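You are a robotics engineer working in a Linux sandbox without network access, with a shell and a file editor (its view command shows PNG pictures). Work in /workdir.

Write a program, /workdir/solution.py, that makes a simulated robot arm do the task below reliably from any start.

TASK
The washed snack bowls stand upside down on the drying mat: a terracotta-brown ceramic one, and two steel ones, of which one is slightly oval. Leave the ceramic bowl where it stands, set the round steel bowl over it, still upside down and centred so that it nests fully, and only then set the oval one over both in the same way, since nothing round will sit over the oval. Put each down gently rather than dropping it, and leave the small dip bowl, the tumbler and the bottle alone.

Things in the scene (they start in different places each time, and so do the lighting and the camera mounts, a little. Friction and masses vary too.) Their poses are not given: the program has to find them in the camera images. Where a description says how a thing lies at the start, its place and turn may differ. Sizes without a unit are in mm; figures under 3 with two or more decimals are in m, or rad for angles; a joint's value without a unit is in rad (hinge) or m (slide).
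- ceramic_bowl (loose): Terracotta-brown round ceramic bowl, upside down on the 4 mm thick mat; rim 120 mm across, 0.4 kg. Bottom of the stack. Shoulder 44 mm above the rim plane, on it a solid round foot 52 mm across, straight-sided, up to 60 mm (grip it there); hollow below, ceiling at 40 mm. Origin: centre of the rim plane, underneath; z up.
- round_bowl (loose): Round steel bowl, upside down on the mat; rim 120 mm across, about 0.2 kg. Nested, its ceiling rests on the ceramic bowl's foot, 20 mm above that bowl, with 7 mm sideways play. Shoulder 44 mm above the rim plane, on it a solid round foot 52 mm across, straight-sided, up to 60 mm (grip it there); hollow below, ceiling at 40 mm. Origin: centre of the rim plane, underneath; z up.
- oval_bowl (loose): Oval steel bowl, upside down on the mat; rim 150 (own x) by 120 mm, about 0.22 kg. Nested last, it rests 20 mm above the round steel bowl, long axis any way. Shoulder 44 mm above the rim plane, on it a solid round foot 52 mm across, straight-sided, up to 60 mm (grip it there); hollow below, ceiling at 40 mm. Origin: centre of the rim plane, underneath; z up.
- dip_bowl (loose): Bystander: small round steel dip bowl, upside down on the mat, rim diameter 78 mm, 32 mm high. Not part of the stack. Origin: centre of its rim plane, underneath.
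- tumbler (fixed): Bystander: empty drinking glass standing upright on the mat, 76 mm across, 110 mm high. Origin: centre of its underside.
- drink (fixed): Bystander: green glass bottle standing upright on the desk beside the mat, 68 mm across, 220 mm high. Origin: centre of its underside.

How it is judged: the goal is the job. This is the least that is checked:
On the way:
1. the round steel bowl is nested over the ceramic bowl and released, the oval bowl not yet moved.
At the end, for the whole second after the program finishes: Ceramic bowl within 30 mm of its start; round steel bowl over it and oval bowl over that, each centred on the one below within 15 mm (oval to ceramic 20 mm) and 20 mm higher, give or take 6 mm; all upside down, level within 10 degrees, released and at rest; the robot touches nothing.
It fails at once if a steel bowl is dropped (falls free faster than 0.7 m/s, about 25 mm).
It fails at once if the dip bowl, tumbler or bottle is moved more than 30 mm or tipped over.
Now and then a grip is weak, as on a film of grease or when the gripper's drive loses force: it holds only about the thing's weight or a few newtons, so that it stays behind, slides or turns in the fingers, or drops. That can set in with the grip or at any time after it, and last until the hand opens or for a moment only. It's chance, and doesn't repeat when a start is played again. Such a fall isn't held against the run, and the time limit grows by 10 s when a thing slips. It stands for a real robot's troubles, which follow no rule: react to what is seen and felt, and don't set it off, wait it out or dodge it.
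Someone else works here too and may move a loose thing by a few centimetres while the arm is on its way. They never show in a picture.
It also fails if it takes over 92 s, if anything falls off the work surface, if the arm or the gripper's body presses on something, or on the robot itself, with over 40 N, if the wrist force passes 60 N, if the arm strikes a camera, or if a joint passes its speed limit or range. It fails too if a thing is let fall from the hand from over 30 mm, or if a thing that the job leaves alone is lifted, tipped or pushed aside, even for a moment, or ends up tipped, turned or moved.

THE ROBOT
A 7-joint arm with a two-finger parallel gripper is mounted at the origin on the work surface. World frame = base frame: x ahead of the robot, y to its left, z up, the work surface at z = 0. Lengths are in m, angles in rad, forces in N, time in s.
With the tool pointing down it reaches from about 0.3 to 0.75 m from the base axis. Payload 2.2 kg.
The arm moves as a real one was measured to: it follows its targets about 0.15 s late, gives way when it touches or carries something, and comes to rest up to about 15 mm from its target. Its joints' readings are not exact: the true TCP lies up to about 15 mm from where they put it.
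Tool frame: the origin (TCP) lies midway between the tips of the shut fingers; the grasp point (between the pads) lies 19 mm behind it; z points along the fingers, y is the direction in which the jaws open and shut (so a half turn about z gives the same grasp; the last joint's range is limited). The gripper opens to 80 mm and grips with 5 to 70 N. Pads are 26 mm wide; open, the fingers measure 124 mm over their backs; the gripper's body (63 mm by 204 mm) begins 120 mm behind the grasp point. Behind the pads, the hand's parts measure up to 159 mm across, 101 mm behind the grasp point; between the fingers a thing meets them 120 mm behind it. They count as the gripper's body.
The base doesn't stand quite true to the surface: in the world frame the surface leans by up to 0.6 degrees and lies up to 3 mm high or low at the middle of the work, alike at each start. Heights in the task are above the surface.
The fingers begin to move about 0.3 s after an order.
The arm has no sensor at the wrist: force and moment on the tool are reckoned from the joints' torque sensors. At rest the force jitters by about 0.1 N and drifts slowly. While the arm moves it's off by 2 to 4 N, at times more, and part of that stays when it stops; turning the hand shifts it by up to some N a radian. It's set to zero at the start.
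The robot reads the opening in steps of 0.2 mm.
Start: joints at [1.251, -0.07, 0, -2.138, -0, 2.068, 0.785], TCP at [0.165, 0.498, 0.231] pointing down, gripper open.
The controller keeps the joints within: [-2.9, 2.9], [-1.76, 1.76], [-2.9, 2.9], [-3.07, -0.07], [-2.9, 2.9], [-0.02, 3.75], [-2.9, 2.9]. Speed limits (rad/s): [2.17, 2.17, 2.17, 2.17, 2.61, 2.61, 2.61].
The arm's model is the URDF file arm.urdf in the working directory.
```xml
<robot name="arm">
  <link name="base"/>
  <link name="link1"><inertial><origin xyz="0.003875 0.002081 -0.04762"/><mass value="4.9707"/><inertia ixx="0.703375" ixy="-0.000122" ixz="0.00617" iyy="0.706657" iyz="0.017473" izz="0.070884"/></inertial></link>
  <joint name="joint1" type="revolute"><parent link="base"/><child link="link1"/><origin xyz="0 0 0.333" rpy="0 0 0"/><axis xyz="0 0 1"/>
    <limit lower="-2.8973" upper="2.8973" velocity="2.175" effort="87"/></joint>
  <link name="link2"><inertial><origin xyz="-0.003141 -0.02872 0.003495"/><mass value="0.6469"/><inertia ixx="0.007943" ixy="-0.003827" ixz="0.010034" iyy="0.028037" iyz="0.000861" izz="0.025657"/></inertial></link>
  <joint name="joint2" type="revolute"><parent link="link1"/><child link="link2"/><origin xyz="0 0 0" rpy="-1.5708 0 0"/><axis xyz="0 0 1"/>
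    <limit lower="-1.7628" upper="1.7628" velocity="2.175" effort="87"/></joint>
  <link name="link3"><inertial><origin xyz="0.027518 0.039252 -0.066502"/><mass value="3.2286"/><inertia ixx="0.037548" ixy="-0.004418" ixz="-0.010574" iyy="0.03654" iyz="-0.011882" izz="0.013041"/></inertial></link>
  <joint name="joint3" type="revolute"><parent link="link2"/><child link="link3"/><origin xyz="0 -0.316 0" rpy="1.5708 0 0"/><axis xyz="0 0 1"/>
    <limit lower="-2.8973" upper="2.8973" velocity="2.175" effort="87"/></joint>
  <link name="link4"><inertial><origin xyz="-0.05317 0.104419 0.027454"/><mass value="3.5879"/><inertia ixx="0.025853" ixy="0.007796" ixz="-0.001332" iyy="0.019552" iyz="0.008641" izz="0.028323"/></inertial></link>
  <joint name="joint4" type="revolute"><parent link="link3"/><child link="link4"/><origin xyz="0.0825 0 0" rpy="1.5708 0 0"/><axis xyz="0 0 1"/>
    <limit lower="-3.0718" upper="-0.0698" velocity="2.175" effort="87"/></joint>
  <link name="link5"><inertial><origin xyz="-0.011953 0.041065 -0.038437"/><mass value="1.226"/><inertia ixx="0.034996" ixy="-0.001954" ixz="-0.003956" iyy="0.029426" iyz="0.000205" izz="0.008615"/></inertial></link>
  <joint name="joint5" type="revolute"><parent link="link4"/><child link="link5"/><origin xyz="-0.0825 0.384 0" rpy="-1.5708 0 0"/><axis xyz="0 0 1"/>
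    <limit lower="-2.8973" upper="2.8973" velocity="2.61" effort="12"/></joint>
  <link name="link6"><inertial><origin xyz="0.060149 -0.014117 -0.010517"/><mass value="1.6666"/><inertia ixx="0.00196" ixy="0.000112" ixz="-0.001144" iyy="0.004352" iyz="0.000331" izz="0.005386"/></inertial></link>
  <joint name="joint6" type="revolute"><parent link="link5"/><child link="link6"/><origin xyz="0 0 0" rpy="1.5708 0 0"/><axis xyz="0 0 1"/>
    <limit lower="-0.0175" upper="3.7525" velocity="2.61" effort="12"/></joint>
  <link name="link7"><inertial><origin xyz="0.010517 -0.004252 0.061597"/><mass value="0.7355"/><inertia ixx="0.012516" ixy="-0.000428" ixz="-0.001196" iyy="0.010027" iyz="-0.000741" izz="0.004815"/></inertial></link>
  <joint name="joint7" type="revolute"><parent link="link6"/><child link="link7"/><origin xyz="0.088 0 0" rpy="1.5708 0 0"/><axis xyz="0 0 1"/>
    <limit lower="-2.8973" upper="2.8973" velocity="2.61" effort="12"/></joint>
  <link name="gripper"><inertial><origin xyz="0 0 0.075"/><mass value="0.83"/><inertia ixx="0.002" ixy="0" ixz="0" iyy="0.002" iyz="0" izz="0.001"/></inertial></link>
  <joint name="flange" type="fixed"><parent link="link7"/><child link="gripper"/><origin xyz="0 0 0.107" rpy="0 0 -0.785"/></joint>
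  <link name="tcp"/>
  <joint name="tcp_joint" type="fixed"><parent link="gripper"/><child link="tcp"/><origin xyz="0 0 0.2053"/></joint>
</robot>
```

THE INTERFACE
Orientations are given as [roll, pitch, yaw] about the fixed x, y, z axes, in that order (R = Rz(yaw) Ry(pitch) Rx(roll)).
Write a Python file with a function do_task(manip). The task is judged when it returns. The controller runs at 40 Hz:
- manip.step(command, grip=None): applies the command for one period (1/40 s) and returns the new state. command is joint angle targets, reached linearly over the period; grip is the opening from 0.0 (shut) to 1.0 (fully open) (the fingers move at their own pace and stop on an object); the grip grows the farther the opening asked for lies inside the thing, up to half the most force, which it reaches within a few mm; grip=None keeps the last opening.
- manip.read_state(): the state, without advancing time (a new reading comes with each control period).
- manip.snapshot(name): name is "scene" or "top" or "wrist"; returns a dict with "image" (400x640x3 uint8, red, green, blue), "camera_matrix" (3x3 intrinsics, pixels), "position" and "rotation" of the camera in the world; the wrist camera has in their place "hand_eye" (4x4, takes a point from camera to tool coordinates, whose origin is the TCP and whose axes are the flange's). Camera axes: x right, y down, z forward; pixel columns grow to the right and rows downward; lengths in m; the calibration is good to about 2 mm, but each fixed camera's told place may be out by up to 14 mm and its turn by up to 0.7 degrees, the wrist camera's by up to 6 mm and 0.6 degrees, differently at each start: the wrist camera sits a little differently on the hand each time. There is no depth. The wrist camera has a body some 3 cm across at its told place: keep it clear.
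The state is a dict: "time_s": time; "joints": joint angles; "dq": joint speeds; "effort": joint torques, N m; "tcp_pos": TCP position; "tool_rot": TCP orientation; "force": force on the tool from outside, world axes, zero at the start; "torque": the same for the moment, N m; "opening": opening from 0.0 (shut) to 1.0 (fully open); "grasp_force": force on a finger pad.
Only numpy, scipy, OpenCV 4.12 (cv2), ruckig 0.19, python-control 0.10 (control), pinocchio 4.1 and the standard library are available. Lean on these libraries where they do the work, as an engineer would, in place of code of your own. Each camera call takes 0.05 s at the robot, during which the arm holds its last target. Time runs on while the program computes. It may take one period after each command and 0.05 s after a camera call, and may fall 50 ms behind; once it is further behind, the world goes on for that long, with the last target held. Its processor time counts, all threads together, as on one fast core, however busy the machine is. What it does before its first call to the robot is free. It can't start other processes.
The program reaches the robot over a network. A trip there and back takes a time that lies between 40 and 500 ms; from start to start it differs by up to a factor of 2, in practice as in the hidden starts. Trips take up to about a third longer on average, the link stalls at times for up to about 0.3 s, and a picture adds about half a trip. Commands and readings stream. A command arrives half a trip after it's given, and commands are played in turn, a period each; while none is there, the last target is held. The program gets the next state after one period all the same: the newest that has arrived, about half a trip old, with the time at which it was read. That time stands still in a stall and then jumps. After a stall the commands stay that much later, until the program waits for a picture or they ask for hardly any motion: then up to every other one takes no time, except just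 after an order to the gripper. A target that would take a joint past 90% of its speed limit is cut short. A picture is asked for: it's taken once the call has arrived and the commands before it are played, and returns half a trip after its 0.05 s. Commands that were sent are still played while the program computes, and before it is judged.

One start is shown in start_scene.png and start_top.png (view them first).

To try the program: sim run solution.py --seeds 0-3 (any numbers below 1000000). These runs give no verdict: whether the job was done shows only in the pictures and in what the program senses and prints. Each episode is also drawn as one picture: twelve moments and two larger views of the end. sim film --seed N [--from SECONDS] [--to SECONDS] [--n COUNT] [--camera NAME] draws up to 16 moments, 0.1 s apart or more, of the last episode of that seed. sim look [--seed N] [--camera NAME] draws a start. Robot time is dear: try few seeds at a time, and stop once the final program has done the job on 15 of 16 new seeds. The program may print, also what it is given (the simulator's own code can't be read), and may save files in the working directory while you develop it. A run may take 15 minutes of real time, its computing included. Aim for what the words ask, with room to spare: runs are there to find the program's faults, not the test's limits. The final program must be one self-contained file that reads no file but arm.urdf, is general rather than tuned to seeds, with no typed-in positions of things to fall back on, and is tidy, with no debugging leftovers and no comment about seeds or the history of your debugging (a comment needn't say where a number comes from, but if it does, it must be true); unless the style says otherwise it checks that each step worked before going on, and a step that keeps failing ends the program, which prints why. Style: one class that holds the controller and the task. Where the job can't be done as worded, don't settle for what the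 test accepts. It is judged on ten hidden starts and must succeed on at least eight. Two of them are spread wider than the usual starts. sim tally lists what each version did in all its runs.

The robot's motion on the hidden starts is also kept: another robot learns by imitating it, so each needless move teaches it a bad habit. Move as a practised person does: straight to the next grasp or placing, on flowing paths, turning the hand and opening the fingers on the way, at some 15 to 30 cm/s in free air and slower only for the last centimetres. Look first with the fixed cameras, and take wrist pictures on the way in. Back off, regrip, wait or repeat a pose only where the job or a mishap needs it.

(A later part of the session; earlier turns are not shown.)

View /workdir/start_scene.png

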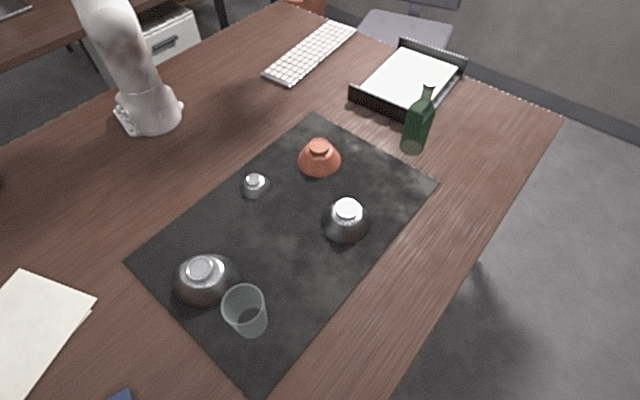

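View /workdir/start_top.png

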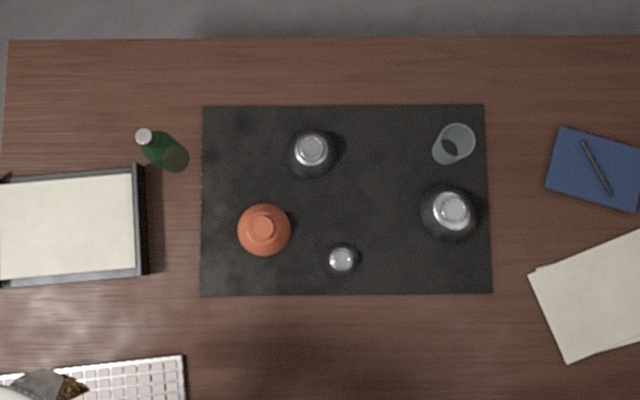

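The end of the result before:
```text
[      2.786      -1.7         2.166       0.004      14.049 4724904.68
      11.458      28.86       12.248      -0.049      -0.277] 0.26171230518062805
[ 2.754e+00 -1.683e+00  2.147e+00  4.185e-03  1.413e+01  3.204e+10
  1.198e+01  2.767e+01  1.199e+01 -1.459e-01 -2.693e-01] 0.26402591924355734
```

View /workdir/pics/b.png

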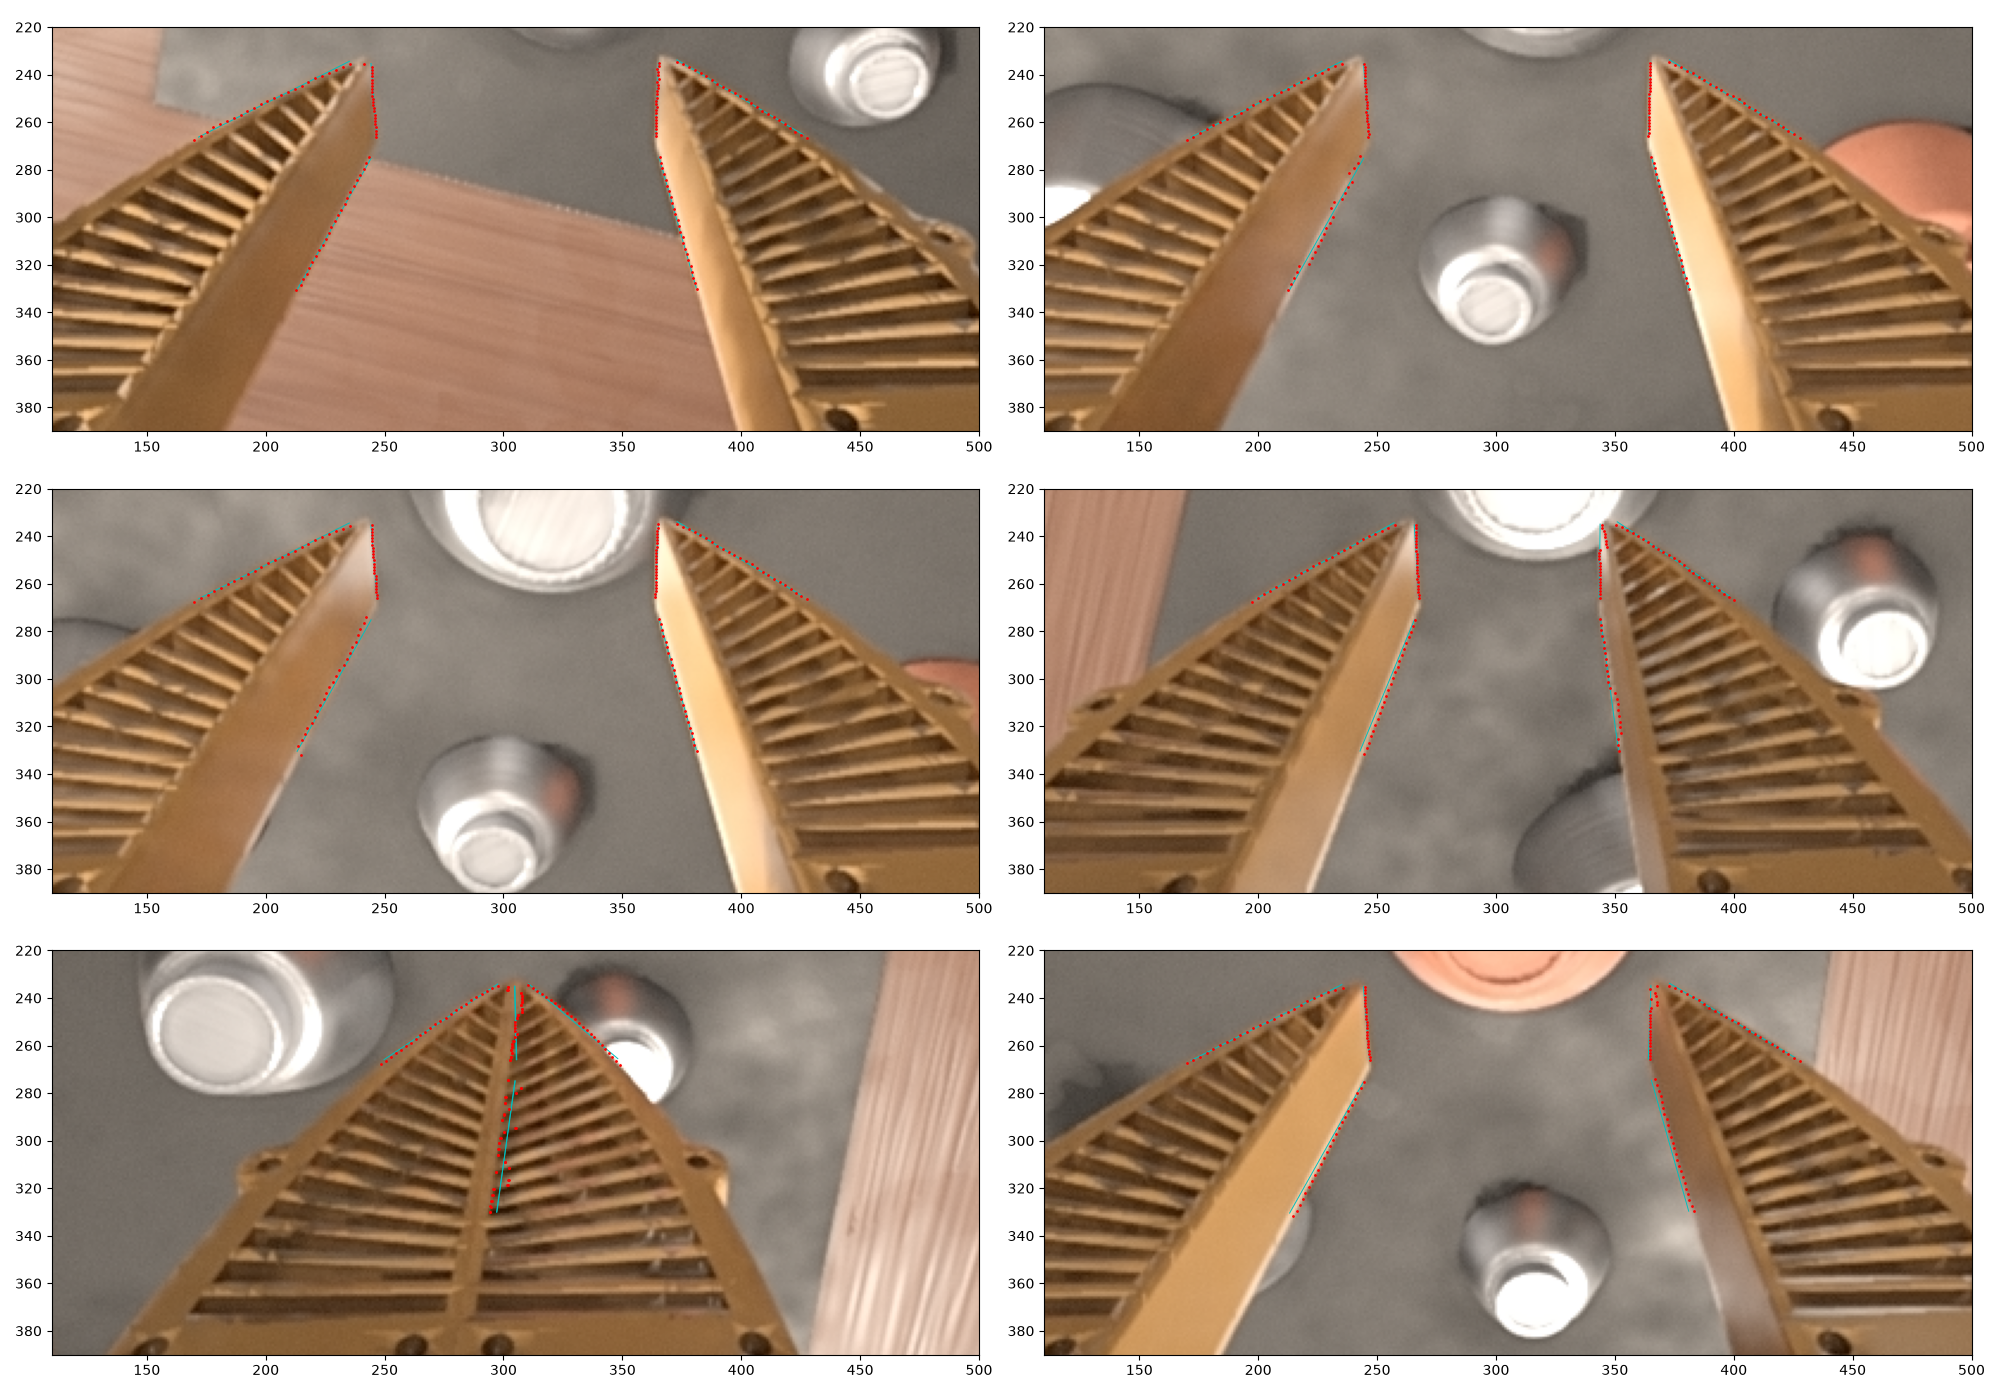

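```bash
cd /workdir; cat > solution.py <<'E'
"""Nest the round and then the oval steel bowl, upside down, over the ceramic one.

The top camera gives the layout. One wrist picture on the way in to each grasp or
placing gives the bowls relative to the hand, by fitting their edges; the fingers in
that picture correct the camera's mount. A bowl is lowered until it is felt to rest.

A pose is [x, y, z, yaw, tilt about x, tilt about y] of a frame whose z points up.
Its origin is the TCP for the hand and the middle of the foot's top for a bowl.
"""
from collections import deque
from itertools import product
from types import SimpleNamespace

import cv2
import numpy as np
import pinocchio as pin
import ruckig

DT = 1 / 40
UP = np.array([0., 0, 1, 0, 0, 0])
FLIP = np.diag([1., -1, -1, 1])         # between the tool frame and the z-up hand frame
TRIES = 4

# Things (m).
MAT = 0.004
BOWL_HEIGHT = 0.060
FOOT_HEIGHT = 0.016
FOOT_WIDTH = 0.052
NEST_RISE = 0.020
STRETCH = {"ceramic": 1.0, "round": 1.0, "oval": 1.25}
TUMBLER = (0.038, 0.114)                # radius, top
BOTTLE = (0.034, 0.220)

# Hand (m).
FULL_OPENING = 0.080
SQUEEZE = 0.040
GRIP_DEPTH = 0.0125                     # fingertips below the top of the foot
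LOOK_HEIGHT = 0.060                     # fingertips above the foot for the grasp picture
LOOK_DISTANCE = 0.110                   # short of the stack, so the held bowl hides little
CARRY_GAP = 0.024                       # carried rim above the stack
HAND_DISCS = np.array([                 # x, y, radius, underside above the TCP
    [0, .045, .020, 0], [0, -.045, .020, 0], [0, .050, .032, .10], [0, -.050, .032, .10],
    [0, .070, .040, .135], [0, -.070, .040, .135], [.085, 0, .050, .16]])
BOWL_DISC = [0, 0, .075, -.05]

# Arm model, roughly fitted to a recorded motion; used only to feed friction and load forward.
TOOL_STIFFNESS = np.diag([1100., 1100, 1100, 17, 17, 17])
JOINT_STIFFNESS = np.diag([27., 20, 33, 17, 23, 17, 7])
FRICTION = np.array([0.75, 1.4, 0, 0.55, 0.5, 0.52, 0.28])
HAND_LOAD, BOWL_LOAD = 2.5, 2.5
MOVING_JOINTS = [0, 1, 3, 4, 5, 6]

# How an outline shows: any step, brighter inside, a bright line, more orange inside.
STEP, FALL, RIDGE, TINT = range(4)
MIN_SUPPORT = 0.55


class BowlStacker:
    """The controller and the task."""

    def __init__(self, manip):
        cv2.setNumThreads(1)
        self.model = pin.buildModelFromUrdf("arm.urdf")
        self.data = self.model.createData()
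        self.tcp = self.model.getFrameId("tcp")
        self.manip = manip
        self.state = manip.read_state()
        self.joints = np.array(self.state["joints"], float)
        self.ref = np.r_[self.state["tcp_pos"], self.state["tool_rot"][2], 0, 0]
        self.trail = deque([self.ref] * 80, maxlen=80)      # past references, newest first
        self.pushes = deque([0.0], maxlen=4)                # latest upward forces
        self.sliding = np.zeros(7)                          # -1..1, each joint's way of travel
        self.torque = np.zeros(7)
        self.trim = np.zeros(3)
        self.trip = self.stall = self.silence = 0.0
        self.jaws = FULL_OPENING
        self.holding = False
        self.hand_eye = None
        self.mounts = []                                    # estimates of the camera's offset
        self.bowls = {}
        self.obstacles = []                                 # x, y, radius, top

    # ------------------------------------------------------------------ task

    def run(self):
        try:
            self.survey()
            self.stack("round", "ceramic")
            self.stack("oval", "round")
        except RuntimeError as error:
            print(f"Stopped: {error}.")
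        else:
            print("Both steel bowls are nested over the ceramic one.")
        if not self.holding:
            self.follow(self.blend((0.07 * UP, 0.2, 0)))
            self.hold(0.2)

    def stack(self, name, base):
        """Put one bowl over another, starting afresh from a picture after a mishap."""
        self.approach(name, base)
        for _ in range(TRIES):
            trouble = self.grasp(name) or self.place(name, base)
            if not trouble:
                return
            print(f"The {name} bowl {trouble}.")
            self.let_go()
            self.approach(name, base)
            if self.nested(name, base):
                return
        raise RuntimeError(f"after {TRIES} tries the {name} bowl still {trouble}")

    def approach(self, name, base):
        """Go over a bowl and find it with the wrist camera, from higher up if need be."""
        for height, reach in ((LOOK_HEIGHT, 0.07), (0.14, 0.16), (0.22, 0.26)):
            self.hover(name, base, height)
            view = self.look(calibrate=True)
            pose = self.locate(view, name, self.bowls[name], reach)
            if pose is None:
                continue
            self.bowls[name] = pose
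            if height > LOOK_HEIGHT:
                self.hover(name, base, LOOK_HEIGHT)
                pose = self.locate(self.look(calibrate=True), name, pose, 0.04)
            if pose is not None:
                self.bowls[name] = pose
                return
        raise RuntimeError(f"the {name} bowl is nowhere to be seen with its foot up")

    def hover(self, name, base, height):
        """Travel to above a bowl, with the hand already turned to suit the carry."""
        bowl = self.bowls[name]
        onward = self.bearing(self.bowls[base] - bowl)
        options = []
        for yaw in self.yaws(bowl):
            grip = np.r_[bowl[:2], bowl[2] - GRIP_DEPTH, yaw, 0, 0]
            later_turn = max(0, abs(self.wrap(yaw - onward)) - 1.2)
            options.append((grip + (height + GRIP_DEPTH) * UP - 0.01 * self.heading(yaw),
                            grip, 0.08 * later_turn))
        self.travel(options, max(pose[2] for pose in self.bowls.values()) + 0.035)

    def grasp(self, name):
        """Take a bowl by its foot. Returns what went wrong, if anything."""
        bowl = self.bowls[name]
        goal = np.r_[bowl[:3], self.ref[3], self.real_tilt(bowl)]
        goal[:3] -= GRIP_DEPTH * self.frame(goal)[:3, 2]
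        shift = goal - self.ref
        limit = self.push() + 10
        if not self.follow(self.blend((shift * (1 - UP), 0.2, 0.02), (shift * UP, 0.15, 0)),
                           lambda: self.push() > limit):
            return "was in the way of the fingers"
        self.jaws = SQUEEZE
        self.hold(1.5, lambda: self.opening() < 0.072)
        self.hold(1.0, lambda: self.state["grasp_force"] > 20, trim=False)
        if abs(self.opening() - FOOT_WIDTH) > 0.004:
            return "was not caught by its foot"
        self.holding = True
        return None

    def place(self, name, base):
        """Carry the held bowl over and set it down. Returns what went wrong, if anything."""
        for _ in range(TRIES):
            in_hand = np.linalg.inv(self.hand()) @ self.frame(self.bowls[name])
            if not self.carry(base):
                return self.note_loss(name, in_hand)
            view = self.look()
            if self.lost():
                return self.note_loss(name, in_hand)
            held = self.pose(self.hand() @ in_hand)
            seen = self.locate(view, name, held, 0.016)
            self.bowls[name] = held = held if seen is None else seen
            in_hand = np.linalg.inv(self.hand()) @ self.frame(held)
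            self.hide(view, self.bowl_shape(name).points, self.frame(held))
            target = self.locate(view, base, self.bowls[base], 0.08)
            if target is None:
                trouble = f"the {base} bowl is not to be seen"
                continue
            if np.linalg.norm(target[4:]) > 0.17:
                trouble = f"the {base} bowl does not stand level"
                continue
            self.bowls[base] = target
            seated = self.lower(held, in_hand, target)
            if self.lost():
                return self.note_loss(name, in_hand)
            self.bowls[name] = self.pose(self.hand() @ in_hand)
            if seated:
                return self.release(name, base)
            trouble = f"the {name} bowl does not seat on the {base} one"
            print(f"Looking again: {trouble}.")
        raise RuntimeError(trouble)

    def carry(self, base):
        """Lift and travel to just short of the stack, where the wrist camera sees it."""
        target = self.bowls[base]
        height = target[2] + CARRY_GAP + BOWL_HEIGHT - GRIP_DEPTH
        direct = self.bearing(target - self.ref)
        options = []
        for yaw, swerve in product(self.yaws(target), (0, -0.6, 0.6)):
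            way_in = yaw + np.clip(self.wrap(direct + swerve - yaw), -1.3, 1.3)
            over = np.r_[target[:2], height, yaw, 0, 0]
            options.append((over - LOOK_DISTANCE * self.heading(way_in),
                            over - (CARRY_GAP + BOWL_HEIGHT - NEST_RISE) * UP, 0))
        return self.travel(options, height)

    def lower(self, held, in_hand, target):
        """Centre the held bowl and lower it until it bears. True if that is at nesting height."""
        goal = np.r_[target[:3], self.ref[3], self.ref[4:] - self.real_tilt(held)] + NEST_RISE * UP
        goal[:3] -= self.frame(goal)[:3, :3] @ in_hand[:3, 3]
        shift = goal - self.ref
        unloaded = self.push()

        def gap():
            return self.state["tcp_pos"][2] - goal[2]

        def stop():
            return self.lost() or self.push() - unloaded > (4.5 if gap() < 0.008 else 9)

        path = self.blend((shift * (1 - UP), 0.22, 0.012), ((shift[2] + 0.012) * UP, 0.12, 0.008),
                          (-0.018 * UP, 0.03, 0))
        bears = (not self.follow(path, stop)
                 or not self.hold(self.trip + 0.2, stop, trim=False)
                 or not self.follow(self.blend((-0.016 * UP, 0.015, 0)), stop, trim=False))
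        return bears and abs(gap()) < 0.010

    def release(self, name, base):
        """Open the hand, and see from there whether the bowl is nested."""
        self.jaws, self.holding = FULL_OPENING, False
        self.ease(0.45)
        pose = self.locate(self.look(settle=0), name, self.bowls[name], 0.02)
        self.let_go()
        if pose is None:
            return "was not seen after the release"
        self.bowls[name] = pose
        return None if self.nested(name, base) else "did not nest"

    def let_go(self):
        self.jaws, self.holding = FULL_OPENING, False
        around_foot = abs(self.opening() - FOOT_WIDTH) < 0.005
        if around_foot and self.hold(2.0, lambda: self.opening() > FOOT_WIDTH + 0.005, trim=False):
            self.holding = True
            raise RuntimeError("the hand does not open")

    def note_loss(self, name, in_hand):
        """Expect a lost bowl on the mat below where the fingers were found empty."""
        pose = self.pose(self.hand() @ in_hand)
        self.bowls[name] = np.r_[pose[:2], self.bowls["ceramic"][2], pose[3], 0, 0]
        self.jaws, self.holding = FULL_OPENING, False
        self.brake()
        return "slipped from the fingers"

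    def nested(self, name, base):
        offset = self.bowls[name] - self.bowls[base]
        return (np.linalg.norm(offset[:2]) < 0.013 and abs(offset[2] - NEST_RISE) < 0.007
                and np.linalg.norm(self.bowls[name][4:]) < 0.11)

    # ------------------------------------------------------------------ routes

    def yaws(self, place):
        """Hand yaws at a place that keep the last joint well inside its range."""
        yaws = self.ref[3] + np.arange(-24, 25) * np.pi / 16
        return yaws[abs(self.bearing(place) + np.pi / 4 - yaws) < 2.4]

    def travel(self, options, height):
        """Rise to a height and go to the best of the (stop, pose after it, extra cost) options."""
        lift = max(0, height - self.ref[2]) * UP
        start = self.ref + lift
        share = np.linspace(0, 1, 16)[:, None]
        routes = []
        for (goal, after, extra), bow in product(options, (0, -0.05, 0.05, -0.1, 0.1)):
            side = bow * self.heading(self.bearing(goal - start) + np.pi / 2)
            poses = np.vstack([start + share * (goal - start) + np.sin(np.pi * share) * side, after])
            cost = (np.linalg.norm((goal - start)[:3]) + abs(bow) + extra
                    + 0.05 * abs(goal[3] - start[3]))
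            routes.append((poses, cost, goal, side))
        poses, costs, goals, sides = (np.array(column) for column in zip(*routes))
        best = np.argmin(costs + 20 * self.crowding(poses))
        path = self.blend((lift, 0.25, 0.55 * lift[2]), (goals[best] - start, 0.3, 0))
        across = (goals[best] - start)[:2]
        share = (path[:, :2] - start[:2]) @ across / max(across @ across, 1e-9)
        return self.follow(path + np.outer(np.sin(np.pi * share), sides[best]), self.lost)

    def crowding(self, routes):
        """How far each route cuts into the margin round the bystanders, or leaves the reach."""
        discs = np.vstack([HAND_DISCS, BOWL_DISC]) if self.holding else HAND_DISCS
        place = routes[..., 0] + 1j * routes[..., 1]
        centres = place[..., None] + np.exp(1j * routes[..., 3:4]) * (discs[:, 0] + 1j * discs[:, 1])
        worst = np.maximum(abs(abs(place) - 0.55) - 0.23, 0)
        for x, y, radius, top in self.obstacles:
            beside = abs(centres - complex(x, y)) - radius - discs[:, 2]
            above = routes[..., 2:3] + discs[:, 3] - top
            worst = np.maximum(worst, (0.035 - np.maximum(beside, above)).max(axis=-1))
        return worst.max(axis=1) + worst.mean(axis=1) + worst[:, -1]

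    def blend(self, *legs):
        """Overlay (shift, speed, handover) legs; the next begins with `handover` left to go."""
        timed, begin = [], 0
        for shift, speed, handover in legs:
            length = max(np.linalg.norm(shift[:3]), 0.2 * np.linalg.norm(shift[3:]))
            if length > 1e-4:
                done = self.profile(length, speed)
                timed.append((begin, done / length, shift))
                begin += int(np.searchsorted(done, length - handover))
        steps = np.arange(max((first + len(share) for first, share, _ in timed), default=1))
        path = np.tile(self.ref, (len(steps), 1))
        for first, share, shift in timed:
            path += np.outer(share[np.clip(steps - first, 0, len(share) - 1)], shift)
        return path

    @staticmethod
    def profile(length, speed):
        """Distance covered at each period of a jerk-limited move."""
        move, trajectory = ruckig.InputParameter(1), ruckig.Trajectory(1)
        move.current_position, move.target_position = [0.0], [length]
        move.max_velocity, move.max_acceleration, move.max_jerk = [speed], [0.9], [5.0]
        ruckig.Ruckig(1).calculate(move, trajectory)
        times = np.arange(0, trajectory.duration, DT)
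        return np.array([trajectory.at_time(t)[0][0] for t in times] + [length])

    # ------------------------------------------------------------------ control

    def follow(self, path, stop=None, trim=True):
        """Play poses, one a period. False if `stop` cut that short."""
        for pose in path:
            self.step(pose, trim)
            if stop and stop():
                return False
        return True

    def hold(self, seconds, stop=None, trim=True):
        return self.follow([self.ref] * round(seconds / DT), stop, trim)

    def brake(self):
        coast = np.cumsum(np.linspace(1, 0, 10)[1:])
        self.follow(self.ref + np.outer(coast, self.trail[0] - self.trail[1]))

    def ease(self, seconds):
        """Take the pressure off a contact, so that the hand stays put as the fingers open."""
        excess = max(0, self.state["tcp_pos"][2] - self.ref[2])
        share = np.minimum(np.linspace(0, 2, round(seconds / DT)), 1)
        self.follow(self.ref + np.outer(share, excess * UP), trim=False)

    def step(self, pose, trim):
        """Command one period, with friction and load fed forward and the rest trimmed out."""
        joints, jacobian = self.solve(pose + np.r_[self.trim, 0, 0, 0])
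        self.sliding = np.clip(self.sliding + (joints - self.joints) / 0.002, -1, 1)
        torque = FRICTION * self.sliding + jacobian[2] * (HAND_LOAD + BOWL_LOAD * self.holding)
        self.torque += 0.4 * (torque - self.torque)
        lead = np.linalg.solve(jacobian.T @ TOOL_STIFFNESS @ jacobian + JOINT_STIFFNESS, self.torque)
        self.joints, self.ref = joints, pose
        self.trail.appendleft(pose)
        before = self.state["time_s"]
        self.state = self.manip.step(joints + lead, self.jaws / FULL_OPENING)
        if self.state["time_s"] == before:
            self.silence += DT
            self.stall = max(self.stall, self.silence)
            return
        self.silence = 0.0
        self.pushes.append(self.state["force"][2])
        if trim:
            self.update_trim()

    def update_trim(self):
        """Integrate the TCP's distance from the stretch of path it should be on by now."""
        lag = self.trip + 0.17
        stretch = np.array(self.trail)[int((lag - 0.07) / DT):int((lag + 0.1 + self.stall) / DT), :3]
        strides = np.diff(stretch, axis=0)
        misses = stretch[:-1] - self.state["tcp_pos"]
        along = -(misses * strides).sum(axis=1) / ((strides ** 2).sum(axis=1) + 1e-12)
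        misses += strides * np.clip(along, 0, 1)[:, None]
        miss = misses[np.argmin(np.linalg.norm(misses, axis=1))]
        gain = 0.6 / lag / (1 + (np.linalg.norm(strides, axis=1).max() / DT / 0.15) ** 2)
        self.trim = np.clip(self.trim + gain * DT * np.clip(miss, -0.005, 0.005), -0.015, 0.015)

    def solve(self, pose):
        """Joint angles for a hand pose, and the Jacobian there."""
        goal, joints = self.frame(pose) @ FLIP, self.joints.copy()
        for _ in range(3):
            jacobian = pin.computeFrameJacobian(self.model, self.data, joints, self.tcp,
                                                pin.LOCAL_WORLD_ALIGNED)
            pin.framesForwardKinematics(self.model, self.data, joints)
            now = self.data.oMf[self.tcp]
            error = np.r_[goal[:3, 3] - now.translation, pin.log3(goal[:3, :3] @ now.rotation.T)]
            used = jacobian[:, MOVING_JOINTS]
            joints[MOVING_JOINTS] += np.linalg.solve(used.T @ used + 2e-4 * np.eye(6), used.T @ error)
        most = 0.75 * DT * self.model.velocityLimit
        joints = np.clip(joints, self.joints - most, self.joints + most)
        return np.clip(joints, self.model.lowerPositionLimit + 0.1,
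                       self.model.upperPositionLimit - 0.1), jacobian

    def hand(self):
        """The hand's frame as the joints read it."""
        turn = pin.rpy.rpyToMatrix(np.array(self.state["tool_rot"], float))
        return pin.SE3(turn, np.array(self.state["tcp_pos"], float)).homogeneous @ FLIP

    def opening(self):
        return self.state["opening"] * FULL_OPENING

    def push(self):
        return np.mean(self.pushes)

    def lost(self):
        return self.holding and self.opening() < FOOT_WIDTH - 0.006

    # ------------------------------------------------------------------ layout from above

    def survey(self):
        """Find the bowls and the tall bystanders with the top camera."""
        for _ in range(TRIES):
            asked = self.state["time_s"]
            shot = self.manip.snapshot("top")
            self.state = self.manip.read_state()
            self.trip = self.trip or float(np.clip(self.state["time_s"] - asked - 0.05, 0.04, 0.6))
            turn = pin.rpy.rpyToMatrix(np.array(shot["rotation"], float))
            view = self.view(shot, pin.SE3(turn, np.array(shot["position"], float)).homogeneous)
            if self.find_bowls(view):
                self.find_bystanders(view)
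                return
        raise RuntimeError("the top camera does not show a ceramic, a round and an oval bowl")

    def plan_view(self, view, height):
        """The arm's reach on a level plane at 3 mm a pixel: colours, and each pixel's place."""
        places = np.stack(np.meshgrid(np.arange(0.2, 0.92, 0.003), np.arange(-0.56, 0.56, 0.003),
                                      [height], indexing="ij"), axis=-1)[:, :, 0]
        return self.sample(view.image, self.project(view, places)), places

    @staticmethod
    def spots(plane, inner, outer):
        """By how much a whole disc outshines a ring around it (radii in pixels)."""
        radius = np.hypot(*np.mgrid[-outer - 1:outer + 2, -outer - 1:outer + 2])
        plane = cv2.GaussianBlur(plane, (0, 0), 1.2)
        ring = (abs(radius - outer) < 1).astype(np.float32)
        return (cv2.erode(plane, (radius <= inner).astype(np.uint8))
                - cv2.filter2D(plane, -1, ring / ring.sum()))

    def find_bowls(self, view):
        """The ceramic bowl is a red disc; a steel one is a bright shoulder inside a dark wall."""
        top = MAT + BOWL_HEIGHT
        colours, places = self.plan_view(view, MAT)
        _, contrast, _, (col, row) = cv2.minMaxLoc(self.spots(colours[..., 0] - colours[..., 1], 16, 23))
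        if contrast < 8:
            return False
        self.bowls["ceramic"] = np.r_[places[row, col, :2], top, 0, 0, 0]

        colours, places = self.plan_view(view, top - 0.012)
        white = 2 * colours.min(axis=2) - colours.max(axis=2)
        score, steel = self.spots(white, 9, 18), []
        for _ in range(6):
            _, contrast, _, (col, row) = cv2.minMaxLoc(score)
            cv2.circle(score, (col, row), 30, 0, -1)
            distance = np.linalg.norm(places - places[row, col], axis=2)
            level = (np.median(white[distance < 0.025]) + np.median(white[abs(distance - 0.054) < 0.003])) / 2
            labels = cv2.connectedComponents(((white > level) | (distance < 0.02)).astype(np.uint8))[1]
            patch = places[labels == labels[row, col]][:, :2]
            spread, axes = np.linalg.eigh(np.cov(patch.T))
            width, length = 4 * np.sqrt(spread)
            if contrast > 15 and 0.06 < width < 0.085 and length < 0.105:
                steel.append((length, np.r_[patch.mean(axis=0), top, self.bearing(axes[:, 1]), 0, 0]))
            if len(steel) == 2:
                steel.sort(key=lambda found: found[0])
                (short, self.bowls["round"]), (long, self.bowls["oval"]) = steel
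                return long > 1.1 * short
        return False

    def find_bystanders(self, view):
        """The bottle is a green column; the tumbler is two circles, one above the other."""
        green = 0
        for height in (0.04, 0.09, 0.14):
            colours, places = self.plan_view(view, height)
            green = green + (2 * colours[..., 1] - colours[..., 0] - colours[..., 2]) / (colours.sum(axis=2) + 30)
        _, _, _, (col, row) = cv2.minMaxLoc(cv2.GaussianBlur(green, (0, 0), 6))
        self.obstacles = [(*places[row, col, :2], *BOTTLE)]

        places = places.reshape(-1, 3) * [1, 1, 0]
        for taken in (*self.bowls.values(), *self.obstacles):
            places = places[np.linalg.norm(places[:, :2] - taken[:2], axis=1) > 0.09]
        glass = self.rings([(TUMBLER[0], 1, TUMBLER[1], STEP, 1), (TUMBLER[0] - 0.004, 1, MAT, STEP, 1)])
        places = places[::2]
        score = np.concatenate([self.match(view, glass, np.r_[part.mean(axis=0), 0, 0, 0], part)
                                for part in np.array_split(places, 8)])
        self.obstacles.append((*places[score.argmax(), :2], *TUMBLER))

    # ------------------------------------------------------------------ wrist camera

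    def look(self, settle=0.2, calibrate=False):
        """A wrist picture with the fingers masked out."""
        self.hold(settle)
        narrowest = self.opening()
        shot = self.manip.snapshot("wrist")
        self.state = self.manip.read_state()
        self.pushes.extend([self.state["force"][2]] * self.pushes.maxlen)
        self.trail.extendleft([self.ref] * int(self.trip / DT))
        self.stall = 0.0
        view = self.view(shot, FLIP @ np.array(shot["hand_eye"], float))
        if calibrate and narrowest > FULL_OPENING - 0.001:
            self.calibrate(view)
        if self.mounts:
            view.camera = np.linalg.inv(self.frame(np.mean(self.mounts, axis=0))) @ view.camera
        for side in (1, -1):
            self.hide(view, np.array([
                [x, side * (gap / 2 + y), z] for x in (-0.013, 0.013) for gap in (narrowest, self.opening())
                for y, z in ((0, 0), (0.003, 0), (0.028, 0.05), (0.034, 0.12), (0, 0.12))]), np.eye(4))
        view.camera = self.hand() @ view.camera
        return view

    def calibrate(self, view):
        """Fit the fingers' outline in a view given in the hand's frame, to learn the mount's error."""
        shape = self.finger_shape()
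        places = self.grid(np.zeros(3), 0.008, 0.002, [0])
        start = np.r_[places[self.match(view, shape, np.zeros(6), places).argmax()], 0, 0, 0]
        pose, support = self.fit(view, shape, start, [0.004, 0.004, 0.003, 0.005, 1e-4, 1e-4])
        if support > MIN_SUPPORT and np.linalg.norm(pose[:3]) < 0.012:
            self.mounts.append(pose)

    def locate(self, view, name, guess, reach):
        """A bowl's pose within `reach` of a guess, or None."""
        shape = self.bowl_shape(name)
        turns = np.arange(-3, 4) * np.pi / 7 if name == "oval" else [0]
        starts = [np.r_[guess[:3], guess[3] + turn, guess[4:]] for turn in turns]
        pose, support = self.search(view, shape, starts, reach, (-0.012, 0, 0.012))
        if support < MIN_SUPPORT + 0.1:
            # It may lean on something: find likely feet, and try the bowl at all tilts under them.
            tilts = [(0, 0)] + [tilt * self.heading(way)[:2] for tilt, count in ((.17, 8), (.34, 12), (.52, 16))
                                for way in np.arange(count) * 2 * np.pi / count]
            for foot in self.find_feet(view, guess, reach):
                starts = [np.r_[foot, guess[3] + turn, tilt] for turn, tilt in product(turns, tilts)]
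                pose, support = max((pose, support), self.search(view, shape, starts, 0.004, (-0.01, 0, 0.01)),
                                    key=lambda found: found[1])
                if support >= MIN_SUPPORT + 0.1:
                    break
        return pose if support > MIN_SUPPORT and self.is_bowl(view, name, pose) else None

    def is_bowl(self, view, name, pose):
        """Whether what was fitted has this bowl's colour."""
        foot = self.grid(pose[:3], 0.012, 0.004, [0])
        red, green, _ = np.median(self.sample(view.image, self.project(view, foot[None]))[0], axis=0)
        return (red > 1.25 * green) == (name == "ceramic")

    def find_feet(self, view, guess, reach):
        foot = self.rings([(0.024, 1, 0, RIDGE, 1)])
        layers = [self.grid(guess[:3], reach, 0.004, [rise]) for rise in (0, 0.02, 0.04)]
        score = np.concatenate([self.match(view, foot, guess, places) for places in layers])
        places = np.vstack(layers)
        for _ in range(4):
            best = places[score.argmax()]
            score[np.linalg.norm(self.project(view, places) - self.project(view, best), axis=1) < 12] = -1
            yield best

    def search(self, view, shape, starts, reach, rises):
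        """Slide a shape about each start, and fit it at the best few places."""
        found = []
        for start in starts:
            places = self.grid(start[:3], reach, 0.004, rises)
            for layer, score in zip(np.split(places, len(rises)),
                                    np.split(self.match(view, shape, start, places), len(rises))):
                found.append((score.max(), np.r_[layer[score.argmax()], start[3:]]))
        found.sort(key=lambda entry: -entry[0])
        return max((self.fit(view, shape, pose, [0.02, 0.02, 0.02, 0.5, 0.04, 0.04]) for _, pose in found[:3]),
                   key=lambda fitted: fitted[1])

    # ------------------------------------------------------------------ outlines

    @staticmethod
    def rings(rings):
        """An outline of level (radius, stretch along x, height, look, weight) rings."""
        angle = np.linspace(0, 2 * np.pi, 64, endpoint=False)
        cos, sin, one = np.cos(angle), np.sin(angle), np.ones_like(angle)
        rows = np.vstack([np.c_[radius * stretch * cos, radius * sin, height * one,
                                -stretch * sin, cos, 0 * one, kind * one, weight * one]
                          for radius, stretch, height, kind, weight in rings])
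        return BowlStacker.outline(rows)

    @staticmethod
    def outline(rows):
        """Edge points with tangents that run anticlockwise as seen from above."""
        return SimpleNamespace(points=rows[:, :3], tangents=rows[:, 3:6], kinds=rows[:, 6].astype(int),
                               weights=rows[:, 7], covers=[])

    def bowl_shape(self, name):
        stretch = STRETCH[name]
        shape = self.rings([(0.060, stretch, -BOWL_HEIGHT, STEP, 1), (0.036, stretch, -FOOT_HEIGHT, FALL, 0.2),
                            (0.0256, 1, 0, FALL, 0.6), (0.0238, 1, 0, RIDGE, 0.6)])
        shape.covers = [(0.028, 1, 0), (0.038, stretch, -FOOT_HEIGHT)]
        return shape

    def finger_shape(self):
        rows = []
        for side in (1, -1):
            corners = np.array([[.013, .027, .05], [.013, .0015, 0], [.013, -.0002, 0],
                                [-.013, -.0002, 0], [-.013, -.0002, .07]])
            corners = (corners + [0, self.opening() / 2, 0]) * [1, side, 1]
            for first, kind in ((0, TINT), (2, STEP), (3, STEP)):
                a, b = corners[first:first + 2]
                tangent = -side * (b - a) / np.linalg.norm(b - a)
                rows += [np.r_[point, tangent, kind, 1] for point in np.linspace(a, b, 28)[3:-3]]
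        return self.outline(np.array(rows))

    def trace(self, view, shape, pose):
        """An outline's pixels, its outward normals there, and which points the shape itself leaves bare."""
        frame = self.frame(pose)
        points = shape.points @ frame[:3, :3].T + pose[:3]
        pixels = self.project(view, points)
        along = self.project(view, points + 1e-4 * shape.tangents @ frame[:3, :3].T) - pixels
        normals = along[:, ::-1] * [-1, 1] / np.linalg.norm(along, axis=1, keepdims=True)
        sight = (view.camera[:3, 3] - pose[:3]) @ frame[:3, :3] - shape.points
        bare = np.ones(len(points), bool)
        for radius, stretch, height in shape.covers:
            rise = height - shape.points[:, 2]
            crossing = shape.points + sight * (rise / sight[:, 2])[:, None]
            bare &= (rise <= 0) | (np.hypot(crossing[:, 0] / stretch, crossing[:, 1]) > radius)
        return pixels, normals, bare

    def match(self, view, shape, pose, places):
        """How well the picture's edges line up with a shape, turned as in `pose`, at each place."""
        _, normals, bare = self.trace(view, shape, pose)
        bare[1::2] = False
        x, y = normals[bare].T
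        lens = view.lens @ view.camera[:3, :3].T
        centres = np.float32(lens @ (places - view.camera[:3, 3]).T)
        offsets = np.float32(lens @ self.frame(pose)[:3, :3] @ shape.points[bare].T)
        u, v, depth = centres[:, :, None] + offsets[:, None]
        grain = cv2.remap(view.grain, u / depth, v / depth, cv2.INTER_NEAREST)
        return np.einsum("ijk,jk->i", grain, np.float32(np.c_[x * x - y * y, 2 * x * y])) / len(x)

    def fit(self, view, shape, start, freedom):
        """Pull an outline onto the nearest edges. Returns its pose and the share of it on edges."""
        pose, prior = start.copy(), np.diag(1 / np.square(freedom))
        for window in (6, 4, 3, 2.5, 2.5):
            pixels, normals, bare = self.trace(view, shape, pose)
            bare &= self.sample(view.clear, pixels[None])[0] > 0.99
            miss, strength = self.find_edges(view, pixels, normals, shape.kinds, window)
            slopes = np.column_stack([
                ((self.project(view, shape.points @ self.frame(moved)[:3, :3].T + moved[:3]) - pixels)
                 * normals).sum(axis=1) / 1e-5 for moved in pose + 1e-5 * np.eye(6)])
            left = miss
            for _ in range(4):
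                weights = bare * shape.weights * np.clip(strength / 8, 0, 1) / (1 + (3 * left / window) ** 2) ** 2
                change = np.linalg.solve(slopes.T * weights @ slopes + prior,
                                         slopes.T @ (weights * miss) + prior @ (start - pose))
                left = miss - slopes @ change
            pose += change
        on_edge = bare & (strength > 2.5) & (abs(left) < 1.0)
        return pose, on_edge.sum() / max(bare.sum(), 0.4 * len(bare))

    def find_edges(self, view, pixels, normals, kinds, window):
        """Offset along each normal of the strongest edge of the right look, and its strength."""
        offsets = np.arange(-window - 2.5, window + 2.6, 0.25)
        strips = self.sample(view.image, pixels[:, None] + offsets[:, None] * normals[:, None])
        grey, tint = strips.mean(axis=2), strips[..., 0] - strips[..., 2]

        def at(values, quarters):
            return values[:, 10 + quarters:len(offsets) - 10 + quarters]

        response = np.choose(kinds[:, None], [
            np.linalg.norm(at(strips, 3) - at(strips, -3), axis=2) / np.sqrt(3),
            at(grey, -3) - at(grey, 3),
            at(grey, 0) - np.maximum(at(grey, -10), at(grey, 10)),
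            at(tint, -4) - at(tint, 4)])
        return offsets[10 + response.argmax(axis=1)], response.max(axis=1)

    # ------------------------------------------------------------------ pictures and frames

    @staticmethod
    def view(shot, camera):
        """A picture with its camera and its grain: edge directions as doubled angles."""
        image = cv2.GaussianBlur(np.float32(shot["image"]), (0, 0), 0.8)
        grey = cv2.cvtColor(image, cv2.COLOR_RGB2GRAY)
        x, y = cv2.Sobel(grey, -1, 1, 0, scale=1 / 8), cv2.Sobel(grey, -1, 0, 1, scale=1 / 8)
        power = x * x + y * y + 6
        grain = cv2.GaussianBlur(cv2.merge([(x * x - y * y) / power, 2 * x * y / power]), (0, 0), 1.5)
        return SimpleNamespace(image=image, grain=grain, clear=np.ones_like(grey), camera=camera,
                               lens=np.array(shot["camera_matrix"], float))

    def hide(self, view, points, frame):
        """Mask out what a convex body covers."""
        hull = cv2.convexHull(np.int32(self.project(view, points @ frame[:3, :3].T + frame[:3, 3])))
        for layer in (view.clear, view.grain):
            cv2.fillConvexPoly(layer, hull, 0)
            cv2.polylines(layer, [hull], True, 0, 7)

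    @staticmethod
    def project(view, points):
        rays = np.einsum("...i,ji", points - view.camera[:3, 3], view.lens @ view.camera[:3, :3].T)
        return rays[..., :2] / rays[..., 2:]

    @staticmethod
    def sample(image, pixels):
        return cv2.remap(image, np.ascontiguousarray(pixels, np.float32), None, cv2.INTER_LINEAR)

    @staticmethod
    def grid(centre, reach, pitch, rises):
        steps = np.arange(-reach, reach + pitch / 2, pitch)
        return centre + np.stack(np.meshgrid(rises, steps, steps, indexing="ij")[::-1], axis=-1).reshape(-1, 3)

    @staticmethod
    def frame(pose):
        frame = np.eye(4)
        frame[:3, :3] = pin.exp3(np.array([pose[4], pose[5], 0.])) @ pin.exp3(np.array([0., 0, pose[3]]))
        frame[:3, 3] = pose[:3]
        return frame

    def pose(self, frame):
        axis = np.cross([0, 0, 1], frame[:3, 2])
        tilt = axis / np.sinc(np.arctan2(np.linalg.norm(axis), frame[2, 2]) / np.pi)
        return np.r_[frame[:3, 3], self.bearing(pin.exp3(-tilt) @ frame[:3, 0]), tilt[:2]]

    @staticmethod
    def real_tilt(pose):
        """A pose's tilt, or none where it is small enough to be an error of measurement."""
        return pose[4:] * (np.linalg.norm(pose[4:]) > 0.07)

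    @staticmethod
    def heading(angle):
        return np.array([np.cos(angle), np.sin(angle), 0, 0, 0, 0])

    @staticmethod
    def bearing(vector):
        return np.arctan2(vector[1], vector[0])

    @staticmethod
    def wrap(angle):
        return (angle + np.pi) % (2 * np.pi) - np.pi


def do_task(manip):
    BowlStacker(manip).run()
E
cat > dev/off.py <<'E'
import sys,pickle,time,cv2,numpy as np
sys.path.insert(0,'.')
from solution import *
np.set_printoptions(precision=1,suppress=True,linewidth=170)
class Fake:
    def __init__(s,d):s.d=d
    def read_state(s):return s.d['state']
    def snapshot(s,n):return s.d[n]
U=np.array([1e3]*3+[57.3]*3)
def draw(b,im,v,sh,p,col=(0,255,0),k=1):
    px,_,bare=b.trace(v,sh,p)
    for q in px[bare]:cv2.circle(im,tuple(int(x) for x in (q+.5)*k),k-1,col,-1)
def tops(files,out='pics/a.png'):
    L=[]
    for f in files:
        d=pickle.load(open(f,'rb'));b=BowlStacker(Fake(d));t=time.process_time();b.survey();t=time.process_time()-t
        print(f,round(t,2),{k:(v*U)[[0,1,3]] for k,v in b.bowls.items()},np.array(b.obstacles)[:,:2].ravel()*1e3)
        c=d['top'];v=b.view(c,pin.SE3(pin.rpy.rpyToMatrix(np.array(c['rotation'])),np.array(c['position'])).homogeneous);im=c['image'].copy()
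        for n,p in b.bowls.items():draw(b,im,v,b.bowl_shape(n),p)
        for x,y,r,h in b.obstacles:draw(b,im,v,b.rings([(r,1,0,0,0),(r,1,h,0,0)]),np.r_[x,y,0,0,0,0],(255,255,0))
        L.append(im[50:330,90:570])
    while len(L)%3:L.append(L[0]*0)
    cv2.imwrite(out,np.vstack([np.hstack(L[k:k+3]) for k in range(0,len(L),3)])[...,::-1])
if __name__=='__main__':
    tops([f'data/s{i}.pkl' for i in range(6)])
    log,pics=pickle.load(open('data/ex1.pkl','rb'));L=[]
    G={'oval':[.512,.149,.064,.5,0,0],'round':[.647,-.052,.064,0,0,0],'ceramic':[.491,-.219,.064,0,0,0]}
    for i,ns in[(0,'oval round'),(1,'oval'),(2,'round'),(3,'round'),(4,'round ceramic'),(5,'round ceramic'),(6,'ceramic')]:
        b=BowlStacker(Fake(pics[i]));b.look(0,True);print(i,'mount',[m*U for m in b.mounts]);b.mounts=[np.array([-2.5,-1.7,2.2,0,0,0])/U];v=b.look(0)
        for n in ns.split():
            t=time.process_time();p=b.locate(v,n,np.array(G[n]),.07);t=time.process_time()-t
            print('    ',n,round(t,3),p is not None and (p*U,b.fit(v,b.bowl_shape(n),p,[.02]*6)[1]))
E
python3 dev/off.py
```

View /workdir/pics/a.png

```text
data/s0.pkl 0.11 {'ceramic': array([ 488., -212.,    0.]), 'round': array([646.8, -51.4, 160.9]), 'oval': array([ 511. ,  150.2, -151.2])} [ 629.  391.  707. -281.]
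data/s1.pkl 0.08 {'ceramic': array([650.,  82.,   0.]), 'round': array([ 576.6, -211.3,  144.4]), 'oval': array([452.2, 147. ,  55.8])} [ 677.  403.  707. -233.]
data/s2.pkl 0.09 {'ceramic': array([470., 220.,   0.]), 'round': array([ 594.9,  115.6, -178.6]), 'oval': array([ 548.6, -155. , -156. ])} [ 668.  397.  716. -269.]
data/s3.pkl 0.09 {'ceramic': array([692.,  82.,   0.]), 'round': array([ 451.5, -179.3,   93.8]), 'oval': array([487.7, 257.4, 161.3])} [ 647.  397.  692. -254.]
data/s4.pkl 0.08 {'ceramic': array([611., 208.,   0.]), 'round': array([576.2,   0.5, 146.7]), 'oval': array([ 597.6, -172.6,   95.3])} [ 647.  397.  716. -266.]
data/s5.pkl 0.09 {'ceramic': array([ 413., -233.,    0.]), 'round': array([ 548.4,  108.7, -162.5]), 'oval': array([688.8, -49.8, 147.4])} [ 635.  403.  707. -260.]
0 mount [array([-2.6, -1.7,  2.1,  0.3,  0. ,  0. ])]
     oval 0.039 (array([514.1, 142.5,  69.6,  31.6,  -0.3,  -0.6]), np.float64(0.8203125))
     round 0.02 (array([657.7, -54.3,  71.4,  -0. ,  -1.8,  -2.7]), np.float64(0.7207207207207207))
1 mount [array([-2.6, -1.7,  2. ,  0.3,  0. , -0. ])]
     oval 0.034 (array([512.8, 143.3,  67.6,  30.4,   0. ,  -0.7]), np.float64(0.782608695652174))
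2 mount [array([-2.7, -1.7,  1.7,  0.3,  0. , -0. ])]
     round 0.02 (array([648.7, -61.2,  68.5,  -0. ,  -0.7,  -0.4]), np.float64(0.79296875))
3 mount [array([-2.7, -1.7,  1.5,  0.2,  0. ,  0. ])]
     round 0.1 (array([648.7, -61.4,  68.8,  -0. ,  -0.9,  -0.3]), np.float64(0.6322314049586777))
4 mount []
     round 0.122 (array([648.6, -61.7,  69.1,   0. ,  -1.2,  -1.5]), np.float64(0.5491803278688525))
     ceramic 0.019 (array([ 496.9, -231.8,   68. ,   -0. ,   -1.8,   -0.2]), np.float64(0.7136363636363636))
5 mount []
     round 0.019 (array([645.9, -59.6,  70.3,  -0. ,  -0.4,  -1.9]), np.float64(0.8486238532110092))
     ceramic 0.019 (array([ 495.3, -228.7,   70.2,    0. ,   -1.4,   -1. ]), np.float64(0.91796875))
6 mount [array([-2.5, -2.6,  4.1,  0.1,  0. , -0. ])]
     ceramic 0.019 (array([ 489.9, -228.2,   68.2,    0. ,   -0.7,   -0.9]), np.float64(0.72265625))
```

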